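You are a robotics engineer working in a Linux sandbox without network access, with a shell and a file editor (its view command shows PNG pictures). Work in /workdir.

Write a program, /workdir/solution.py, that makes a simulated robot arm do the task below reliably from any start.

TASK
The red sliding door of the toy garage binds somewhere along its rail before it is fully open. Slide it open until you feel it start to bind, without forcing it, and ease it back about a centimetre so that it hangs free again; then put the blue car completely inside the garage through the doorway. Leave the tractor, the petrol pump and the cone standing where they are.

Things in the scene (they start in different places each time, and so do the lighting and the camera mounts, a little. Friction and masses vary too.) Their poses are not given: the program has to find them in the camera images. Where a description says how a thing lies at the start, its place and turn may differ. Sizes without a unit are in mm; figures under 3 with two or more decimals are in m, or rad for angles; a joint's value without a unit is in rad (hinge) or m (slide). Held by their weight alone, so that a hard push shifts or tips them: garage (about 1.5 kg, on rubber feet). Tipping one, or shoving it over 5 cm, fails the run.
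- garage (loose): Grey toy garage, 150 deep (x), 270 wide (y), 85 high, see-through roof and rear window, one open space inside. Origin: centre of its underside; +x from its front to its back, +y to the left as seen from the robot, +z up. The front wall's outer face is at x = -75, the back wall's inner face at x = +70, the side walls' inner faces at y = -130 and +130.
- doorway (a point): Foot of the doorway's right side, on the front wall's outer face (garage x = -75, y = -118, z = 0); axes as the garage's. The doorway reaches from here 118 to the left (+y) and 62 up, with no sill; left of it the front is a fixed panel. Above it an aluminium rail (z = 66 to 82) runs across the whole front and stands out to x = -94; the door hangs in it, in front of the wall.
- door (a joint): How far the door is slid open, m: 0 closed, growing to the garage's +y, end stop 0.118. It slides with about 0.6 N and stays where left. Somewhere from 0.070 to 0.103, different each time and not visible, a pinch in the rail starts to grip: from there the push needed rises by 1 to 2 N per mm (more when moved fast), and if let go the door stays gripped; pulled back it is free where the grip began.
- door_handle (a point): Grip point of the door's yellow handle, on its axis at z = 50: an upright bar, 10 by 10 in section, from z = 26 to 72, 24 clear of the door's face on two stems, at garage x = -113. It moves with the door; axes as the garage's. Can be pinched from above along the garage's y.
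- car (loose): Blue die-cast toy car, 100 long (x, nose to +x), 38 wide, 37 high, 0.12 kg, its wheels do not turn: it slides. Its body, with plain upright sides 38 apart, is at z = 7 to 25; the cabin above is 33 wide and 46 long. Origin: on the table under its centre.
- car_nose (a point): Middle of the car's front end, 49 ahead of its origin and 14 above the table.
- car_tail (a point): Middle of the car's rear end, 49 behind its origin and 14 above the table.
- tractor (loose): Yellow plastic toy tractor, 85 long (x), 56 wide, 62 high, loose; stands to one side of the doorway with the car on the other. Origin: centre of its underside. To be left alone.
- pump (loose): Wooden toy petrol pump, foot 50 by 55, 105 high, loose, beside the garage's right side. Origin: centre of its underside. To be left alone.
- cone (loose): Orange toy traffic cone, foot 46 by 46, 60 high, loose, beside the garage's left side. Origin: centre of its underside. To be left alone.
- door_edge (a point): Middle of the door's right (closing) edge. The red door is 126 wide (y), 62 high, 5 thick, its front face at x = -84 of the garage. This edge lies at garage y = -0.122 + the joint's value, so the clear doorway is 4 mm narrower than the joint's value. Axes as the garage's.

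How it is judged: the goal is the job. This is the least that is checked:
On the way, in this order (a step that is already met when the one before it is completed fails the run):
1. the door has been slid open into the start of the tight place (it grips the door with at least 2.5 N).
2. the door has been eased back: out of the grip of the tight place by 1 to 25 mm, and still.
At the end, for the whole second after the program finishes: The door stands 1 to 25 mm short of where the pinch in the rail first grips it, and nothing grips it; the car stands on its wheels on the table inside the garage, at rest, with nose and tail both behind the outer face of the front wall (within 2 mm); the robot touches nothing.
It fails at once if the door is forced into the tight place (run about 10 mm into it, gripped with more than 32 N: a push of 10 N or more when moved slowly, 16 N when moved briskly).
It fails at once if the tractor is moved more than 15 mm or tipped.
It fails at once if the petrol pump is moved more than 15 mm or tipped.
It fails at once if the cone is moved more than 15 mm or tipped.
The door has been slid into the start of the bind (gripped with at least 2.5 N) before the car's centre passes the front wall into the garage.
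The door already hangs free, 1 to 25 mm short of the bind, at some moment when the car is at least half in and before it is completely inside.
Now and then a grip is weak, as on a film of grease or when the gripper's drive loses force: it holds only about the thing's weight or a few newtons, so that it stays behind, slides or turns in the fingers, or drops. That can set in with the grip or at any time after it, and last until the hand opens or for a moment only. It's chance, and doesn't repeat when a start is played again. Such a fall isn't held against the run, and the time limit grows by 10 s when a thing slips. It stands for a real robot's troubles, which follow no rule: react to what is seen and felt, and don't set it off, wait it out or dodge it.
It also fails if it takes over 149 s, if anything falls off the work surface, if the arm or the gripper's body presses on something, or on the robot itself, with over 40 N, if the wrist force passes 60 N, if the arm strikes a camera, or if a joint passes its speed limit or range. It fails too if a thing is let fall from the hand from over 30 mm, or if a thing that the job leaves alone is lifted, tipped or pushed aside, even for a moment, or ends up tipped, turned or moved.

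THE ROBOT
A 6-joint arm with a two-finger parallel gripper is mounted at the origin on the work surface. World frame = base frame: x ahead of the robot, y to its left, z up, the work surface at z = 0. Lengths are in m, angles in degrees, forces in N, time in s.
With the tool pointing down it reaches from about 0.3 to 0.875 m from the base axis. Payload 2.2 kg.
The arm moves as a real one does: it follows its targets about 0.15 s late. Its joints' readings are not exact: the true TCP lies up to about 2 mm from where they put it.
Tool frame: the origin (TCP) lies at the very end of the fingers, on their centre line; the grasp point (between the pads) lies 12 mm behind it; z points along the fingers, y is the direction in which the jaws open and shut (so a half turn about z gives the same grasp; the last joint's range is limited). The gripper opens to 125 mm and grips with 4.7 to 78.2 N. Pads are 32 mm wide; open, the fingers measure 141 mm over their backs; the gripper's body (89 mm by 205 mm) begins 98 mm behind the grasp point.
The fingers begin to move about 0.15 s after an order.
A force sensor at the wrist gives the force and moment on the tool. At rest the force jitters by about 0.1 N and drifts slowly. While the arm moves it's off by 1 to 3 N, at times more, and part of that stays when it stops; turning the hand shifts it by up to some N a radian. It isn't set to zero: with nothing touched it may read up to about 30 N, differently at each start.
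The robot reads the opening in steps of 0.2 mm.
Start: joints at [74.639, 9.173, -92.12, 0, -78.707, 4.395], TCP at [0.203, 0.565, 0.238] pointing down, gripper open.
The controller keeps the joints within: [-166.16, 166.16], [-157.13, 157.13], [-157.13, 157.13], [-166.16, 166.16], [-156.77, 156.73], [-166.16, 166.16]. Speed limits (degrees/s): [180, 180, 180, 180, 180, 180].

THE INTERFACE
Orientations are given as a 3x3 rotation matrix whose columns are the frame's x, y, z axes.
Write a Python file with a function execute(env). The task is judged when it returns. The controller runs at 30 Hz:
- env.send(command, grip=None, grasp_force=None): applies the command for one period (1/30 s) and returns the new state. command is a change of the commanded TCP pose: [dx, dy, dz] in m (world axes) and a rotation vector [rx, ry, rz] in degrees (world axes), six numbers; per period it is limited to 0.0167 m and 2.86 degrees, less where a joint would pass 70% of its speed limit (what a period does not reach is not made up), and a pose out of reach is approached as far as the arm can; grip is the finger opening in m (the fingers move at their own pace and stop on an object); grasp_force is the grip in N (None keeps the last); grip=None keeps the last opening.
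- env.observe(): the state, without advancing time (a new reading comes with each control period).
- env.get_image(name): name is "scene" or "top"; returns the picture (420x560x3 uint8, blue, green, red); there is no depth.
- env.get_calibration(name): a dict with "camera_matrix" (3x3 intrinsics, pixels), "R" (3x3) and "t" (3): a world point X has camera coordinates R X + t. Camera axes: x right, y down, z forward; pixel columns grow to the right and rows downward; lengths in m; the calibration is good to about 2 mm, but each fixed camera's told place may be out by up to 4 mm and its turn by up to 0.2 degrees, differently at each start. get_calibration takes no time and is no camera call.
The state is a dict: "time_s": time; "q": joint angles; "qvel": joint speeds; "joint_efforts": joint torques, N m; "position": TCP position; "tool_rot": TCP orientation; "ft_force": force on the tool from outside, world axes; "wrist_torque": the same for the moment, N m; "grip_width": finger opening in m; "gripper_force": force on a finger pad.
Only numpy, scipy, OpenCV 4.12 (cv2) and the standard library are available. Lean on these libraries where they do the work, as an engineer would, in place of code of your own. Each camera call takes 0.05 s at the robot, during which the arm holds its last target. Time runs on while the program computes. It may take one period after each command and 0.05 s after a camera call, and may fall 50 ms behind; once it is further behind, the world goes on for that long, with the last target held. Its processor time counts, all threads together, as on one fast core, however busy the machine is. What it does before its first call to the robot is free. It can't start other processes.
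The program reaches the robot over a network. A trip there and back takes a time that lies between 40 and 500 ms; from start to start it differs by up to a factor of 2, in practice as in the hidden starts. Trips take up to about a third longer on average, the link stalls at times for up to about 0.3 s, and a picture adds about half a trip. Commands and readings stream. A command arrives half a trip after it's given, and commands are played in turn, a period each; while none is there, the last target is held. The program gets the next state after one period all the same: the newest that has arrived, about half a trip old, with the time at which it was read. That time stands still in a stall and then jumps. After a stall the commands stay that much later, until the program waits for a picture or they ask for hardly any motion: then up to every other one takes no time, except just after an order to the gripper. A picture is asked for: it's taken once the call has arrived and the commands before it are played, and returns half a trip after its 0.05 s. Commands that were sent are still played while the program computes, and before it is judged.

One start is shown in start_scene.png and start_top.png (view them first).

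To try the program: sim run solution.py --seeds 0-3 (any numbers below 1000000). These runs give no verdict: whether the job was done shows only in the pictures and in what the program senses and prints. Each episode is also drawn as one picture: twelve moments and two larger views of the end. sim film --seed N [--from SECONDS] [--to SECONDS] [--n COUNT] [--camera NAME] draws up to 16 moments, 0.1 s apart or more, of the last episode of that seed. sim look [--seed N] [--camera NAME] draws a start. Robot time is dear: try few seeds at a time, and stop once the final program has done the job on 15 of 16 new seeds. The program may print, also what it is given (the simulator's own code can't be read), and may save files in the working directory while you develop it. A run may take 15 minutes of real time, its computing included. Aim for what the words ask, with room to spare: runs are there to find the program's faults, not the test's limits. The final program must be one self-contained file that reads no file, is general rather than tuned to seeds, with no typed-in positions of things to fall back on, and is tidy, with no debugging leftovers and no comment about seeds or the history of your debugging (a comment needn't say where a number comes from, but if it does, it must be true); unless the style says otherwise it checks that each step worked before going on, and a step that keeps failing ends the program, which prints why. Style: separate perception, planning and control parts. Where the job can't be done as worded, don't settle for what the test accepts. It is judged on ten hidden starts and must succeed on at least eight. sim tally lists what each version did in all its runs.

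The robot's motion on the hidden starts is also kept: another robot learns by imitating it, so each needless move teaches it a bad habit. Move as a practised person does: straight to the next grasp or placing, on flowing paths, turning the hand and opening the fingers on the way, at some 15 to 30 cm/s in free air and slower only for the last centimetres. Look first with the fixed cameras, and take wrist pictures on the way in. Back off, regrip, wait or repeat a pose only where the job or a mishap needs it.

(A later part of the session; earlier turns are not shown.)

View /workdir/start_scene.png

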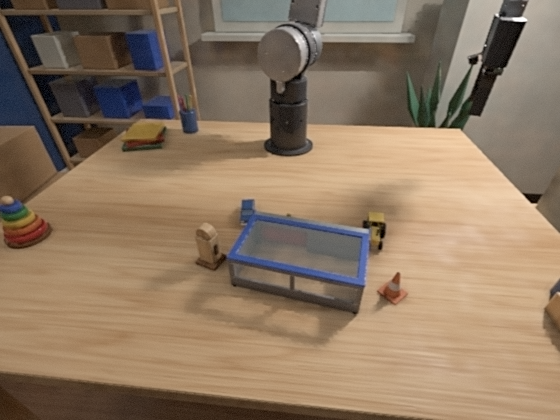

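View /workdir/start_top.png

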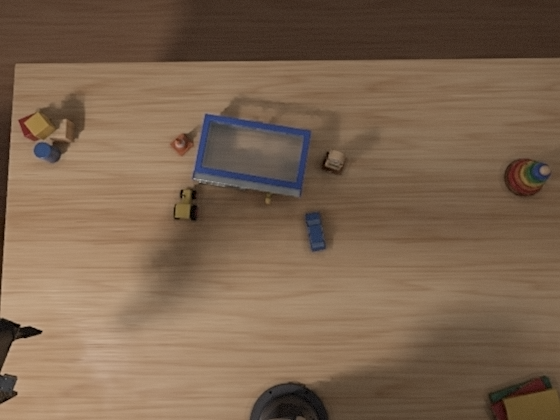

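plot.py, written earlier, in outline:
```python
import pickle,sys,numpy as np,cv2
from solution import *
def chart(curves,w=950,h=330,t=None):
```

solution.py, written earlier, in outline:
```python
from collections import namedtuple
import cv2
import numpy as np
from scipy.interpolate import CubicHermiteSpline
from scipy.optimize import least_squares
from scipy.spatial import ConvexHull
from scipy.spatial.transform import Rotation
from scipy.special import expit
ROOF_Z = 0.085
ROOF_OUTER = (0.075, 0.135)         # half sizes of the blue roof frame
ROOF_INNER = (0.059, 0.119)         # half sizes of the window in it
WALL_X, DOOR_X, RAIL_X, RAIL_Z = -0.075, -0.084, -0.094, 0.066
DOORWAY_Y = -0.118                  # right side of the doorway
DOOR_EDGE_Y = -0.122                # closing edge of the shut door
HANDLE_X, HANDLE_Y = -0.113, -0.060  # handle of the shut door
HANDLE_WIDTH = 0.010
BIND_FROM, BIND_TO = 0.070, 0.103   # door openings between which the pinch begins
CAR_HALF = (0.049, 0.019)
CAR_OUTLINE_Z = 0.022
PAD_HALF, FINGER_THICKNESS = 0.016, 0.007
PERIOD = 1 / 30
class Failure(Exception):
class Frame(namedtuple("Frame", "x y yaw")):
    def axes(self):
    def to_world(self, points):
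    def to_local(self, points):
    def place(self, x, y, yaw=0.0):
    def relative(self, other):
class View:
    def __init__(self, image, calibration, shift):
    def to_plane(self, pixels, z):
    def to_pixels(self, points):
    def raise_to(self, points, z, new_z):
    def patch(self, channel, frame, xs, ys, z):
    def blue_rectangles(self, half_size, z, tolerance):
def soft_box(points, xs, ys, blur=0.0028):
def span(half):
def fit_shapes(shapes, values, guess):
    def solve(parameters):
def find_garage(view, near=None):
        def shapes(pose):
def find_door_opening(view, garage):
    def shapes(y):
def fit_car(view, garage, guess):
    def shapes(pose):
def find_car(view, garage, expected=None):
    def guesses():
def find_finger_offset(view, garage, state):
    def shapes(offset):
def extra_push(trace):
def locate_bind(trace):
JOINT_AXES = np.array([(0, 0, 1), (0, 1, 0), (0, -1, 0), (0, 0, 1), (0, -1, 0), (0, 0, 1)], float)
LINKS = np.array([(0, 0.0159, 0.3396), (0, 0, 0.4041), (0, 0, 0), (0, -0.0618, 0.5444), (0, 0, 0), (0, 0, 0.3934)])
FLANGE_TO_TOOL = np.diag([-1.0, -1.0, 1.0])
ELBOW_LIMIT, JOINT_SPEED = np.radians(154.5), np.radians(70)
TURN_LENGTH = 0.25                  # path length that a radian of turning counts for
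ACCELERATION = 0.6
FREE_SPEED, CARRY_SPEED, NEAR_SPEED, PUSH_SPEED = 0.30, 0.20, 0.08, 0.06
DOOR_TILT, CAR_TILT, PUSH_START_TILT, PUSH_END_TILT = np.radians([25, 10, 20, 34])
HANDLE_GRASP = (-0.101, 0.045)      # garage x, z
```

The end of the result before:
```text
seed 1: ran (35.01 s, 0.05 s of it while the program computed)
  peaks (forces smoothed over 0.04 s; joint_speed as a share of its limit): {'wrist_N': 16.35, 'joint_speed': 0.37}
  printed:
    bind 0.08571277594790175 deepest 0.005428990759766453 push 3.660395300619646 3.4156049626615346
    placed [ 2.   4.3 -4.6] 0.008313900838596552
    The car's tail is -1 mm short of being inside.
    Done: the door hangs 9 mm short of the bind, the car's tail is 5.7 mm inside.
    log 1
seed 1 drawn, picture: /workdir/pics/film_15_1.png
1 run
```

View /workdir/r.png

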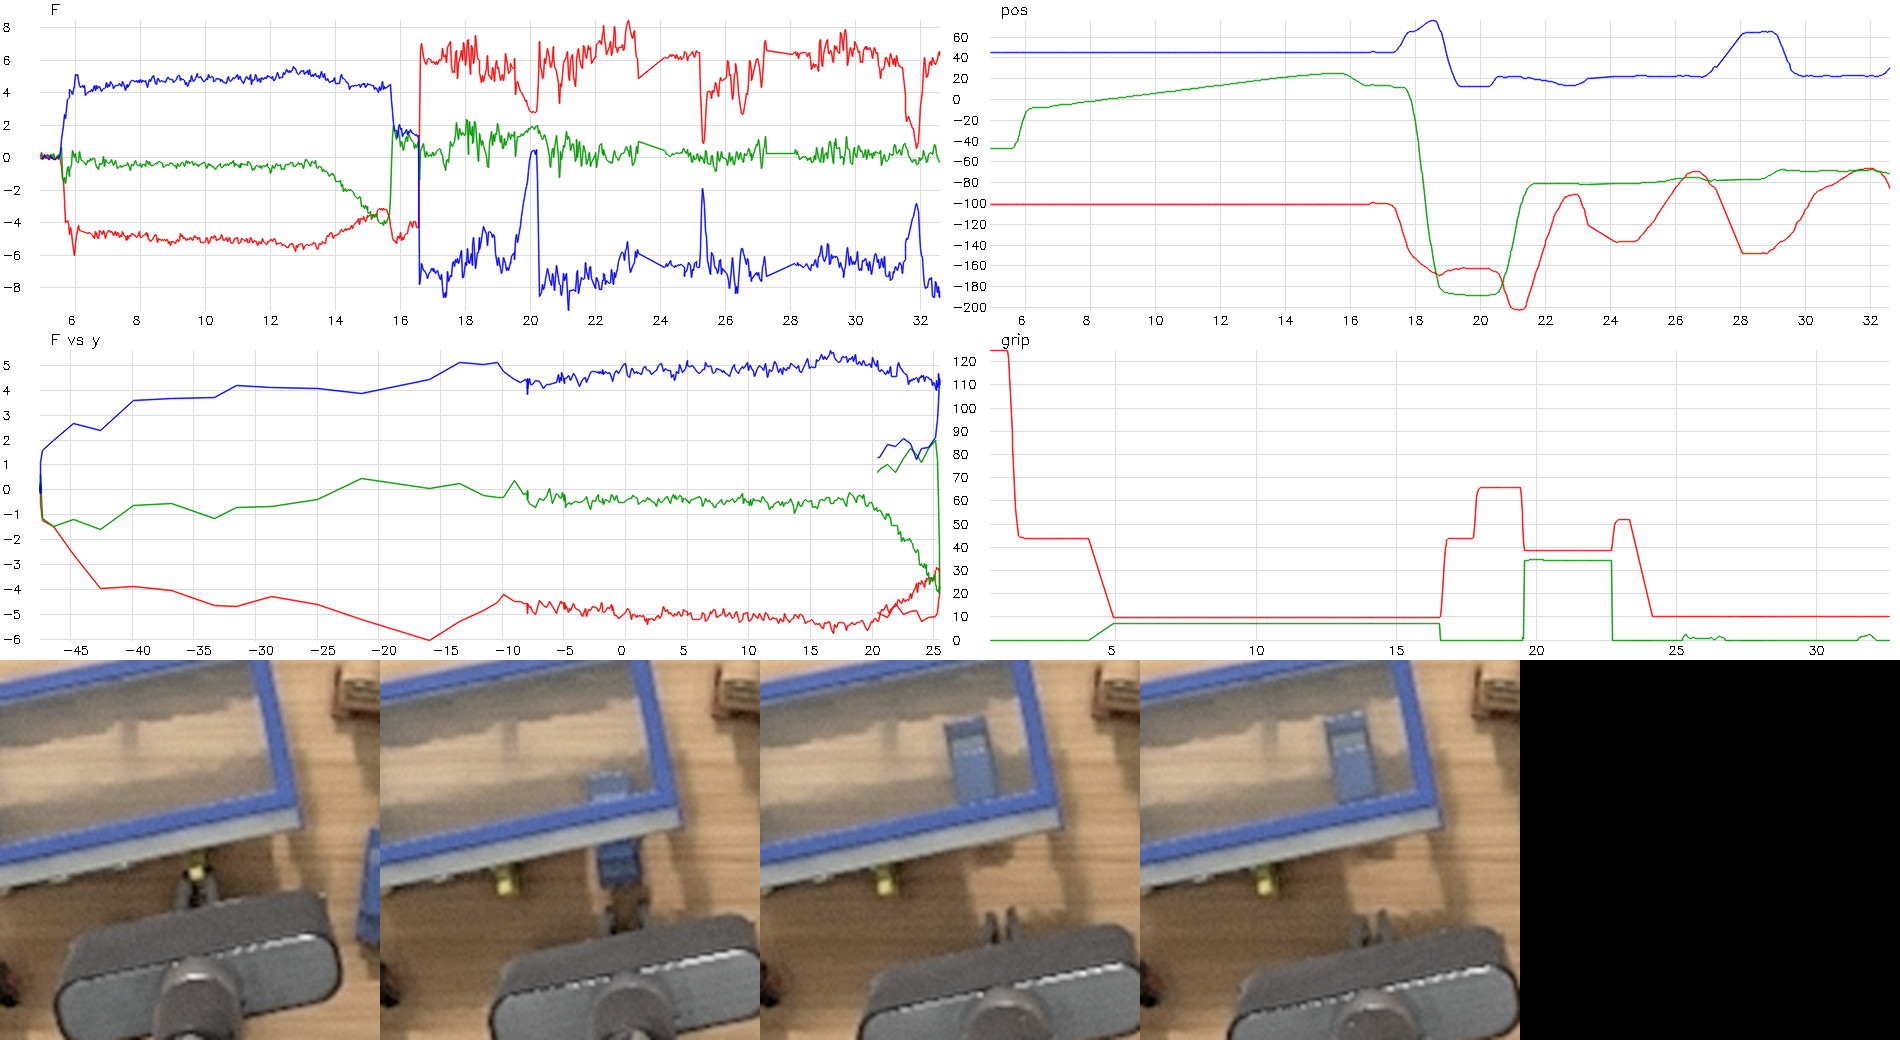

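```bash
cd /workdir; cat > an.py <<'E'
import sys
from plot import *
import solution as S
of=S.fit_shapes; last=[None]
def spy(*a):
    last[0]=of(*a); return last[0]
S.fit_shapes=spy
rows=[]
for k in sys.argv[1:]:
    log,pics,g,T,L,F=load(k); p0=forward_kinematics(START_JOINTS[None])[0][0]; ims=[]
    for n,im,c,s,i in pics[1:5]:
        if n!='top': continue
        v=View(im,c,np.zeros(2)); g2=find_garage(v,g); o=find_finger_offset(v,g2,s); r=last[0]
        print(k,'t',round(s['time_s'],1),'err',((s['position']-p0-log[i-1][1])*1e3).round(1),'fing',(r[0]*1e3).round(1),round(r[2],2),'gar',np.round(np.multiply(g.relative(g2),(1e3,1e3,57.3)),1),'hand',(g2.to_local(hand_pose_of(s['position'],s['tool_rot'])[:2])*1e3).round(1),'handle',round((find_door_opening(v,g2)+HANDLE_Y)*1e3,1))
        Z=8;u,w=v.to_pixels(np.r_[g.to_world([-.09,-.06]),.04][None])[0].astype(int)-[32,45]
        crop=cv2.convertScaleAbs(cv2.resize(im[w:w+90,u:u+60],None,fx=Z,fy=Z,interpolation=cv2.INTER_CUBIC),alpha=1.5)
        def draw(P,col): cv2.polylines(crop,[((v.to_pixels(P)-[u,w]+.5)*Z).astype('i4')],1,col)
        for sd in (-1,1):
            P=np.array([(.016,sd*(s['grip_width']/2+y),z) for y,z in((0,0),(.007,0),(.007,-.08),(0,-.08))])@s['tool_rot'].T+s['position']-np.r_[r[0],0]; draw(P,(0,255,0))
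        P=np.array([(x,y,z) for x,y,z in((.027,-.1025,-.11),(.027,.1025,-.11),(.027,.1025,-.21),(.027,-.1025,-.21))])@s['tool_rot'].T+s['position']-np.r_[r[0],0]; draw(P,(0,255,255))
        try:
            car=find_car(v,g2); draw(np.c_[car.to_world(np.array([(1,1),(1,-1),(-1,-1),(-1,1)])*CAR_HALF),[.022]*4],(0,0,255)); print('      car',np.round(np.multiply(g2.relative(car),(1e3,1e3,57.3)),1),round(last[0][2],2))
        except Failure: pass
        ims.append(crop)
    rows.append(np.hstack((ims+[ims[0]*0]*4)[:4]))
cv2.imwrite('r.png',np.vstack(rows))
E
python3 an.py 0 1; python3 - <<'E'
from plot import *
log,pics,g,T,L,F=load(1); p0=forward_kinematics(START_JOINTS[None])[0][0]
for i in range(pics[1][4],pics[1][4]+330,12): print(round(T[i],2),((p0+log[i][1]-log[i][0]['position'])[:2]@g.axes*1e3).round(1),L[i].round(1))
E
```

View /workdir/r.png

```text
0 t 5.2 err [0.1 0.1 0.4] fing [-2.4 -1.8] 0.86 gar [ 0.  0. -0.] hand [-99.8 -29.9] handle -26.9
      car [-154.1 -188.6   17.2] 0.97
0 t 16.9 err [ 0.5 -0.1  0.6] fing [-5.6  0. ] 0.16 gar [ 0.5  0.1 -0.1] hand [-169.9 -189.9] handle 36.8
0 t 21.6 err [ 0.1 -0.1 -0.1] fing [-2.  -1.2] 0.36 gar [0.7 0.1 0. ] hand [-137.9  -67.2] handle 36.8
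      car [-80.1 -67.3  -3. ] 0.95
0 t 25.5 err [-0.5  0.3 -1.5] fing [-5.6 -0.9] 0.81 gar [1.4 0.3 0.1] hand [-127.2  -67. ] handle 36.9
1 t 4.9 err [-0.  -0.1  0.3] fing [-27.9  11.5] 0.09 gar [ 0. -0. -0.] hand [-101.1  -47.4] handle -41.7
      car [-147.3 -193.2  -19.3] 0.97
1 t 24.1 err [ 0.1 -0.1 -0.2] fing [-21.6  -7.3] 0.43 gar [0.2 0.  0.1] hand [-137.3  -80.5] handle 17.4
      car [-74.3 -76.2  -4.8] 0.94
1 t 28.1 err [-0.3 -0.6 -1.2] fing [ 1.4 -6.3] 0.48 gar [0.2 0.  0.1] hand [-148.5  -76.6] handle 17.0
      car [-25.5 -68.5   0.2] 0.9
1 t 33.5 err [-0.2 -0.4 -0.7] fing [ 2.1 -6.2] 0.31 gar [0.2 0.  0.1] hand [-148.3  -68.8] handle 17.0
      car [-20.2 -68.5  -0.4] 0.9
4.91 [0.1 0.1] [-101.1  -47.4   45.3]
5.27 [ 0.1 31.5] [-101.1  -47.4   45.3]
5.71 [ 0.1 35.9] [-101.1  -42.6   45.2]
6.08 [0.1 3.4] [-101.    -9.9   45.1]
6.5 [0.  4.2] [-101.    -8.    45.1]
6.89 [0.  3.4] [-101.    -5.9   45.1]
7.29 [0.  4.1] [-101.    -4.8   45.1]
7.68 [0.  3.7] [-101.    -2.8   45.1]
8.07 [0.  4.1] [-101.    -1.6   45.1]
8.48 [0.  3.7] [-101.     0.3   45.1]
8.9 [0.  3.9] [-101.     1.7   45.1]
9.3 [0.  3.8] [-101.     3.4   45.1]
9.68 [0.  3.9] [-101.     4.7   45.1]
10.11 [0.  3.8] [-101.     6.5   45.1]
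10.48 [0.  3.8] [-101.     7.8   45.1]
10.88 [0.  3.8] [-101.     9.6   45.1]
11.29 [0.  3.8] [-101.    11.    45.1]
11.69 [0.  3.8] [-101.    12.7   45.1]
12.09 [0.  3.9] [-101.    14.1   45.1]
12.47 [0.  3.9] [-101.    15.7   45.1]
12.91 [0.  3.8] [-101.    17.4   45.1]
13.29 [0.  3.9] [-101.    19.    45.1]
13.7 [0.1 3.9] [-101.    20.5   45.1]
14.02 [0.  4.1] [-101.    21.6   45.1]
14.51 [0.1 4. ] [-101.1   23.1   45. ]
14.88 [0.1 4. ] [-101.1   24.    45. ]
15.28 [ 0.1 -1.8] [-101.1   25.1   44.9]
15.69 [  0.1 -10.1] [-101.1   25.5   44.9]
```

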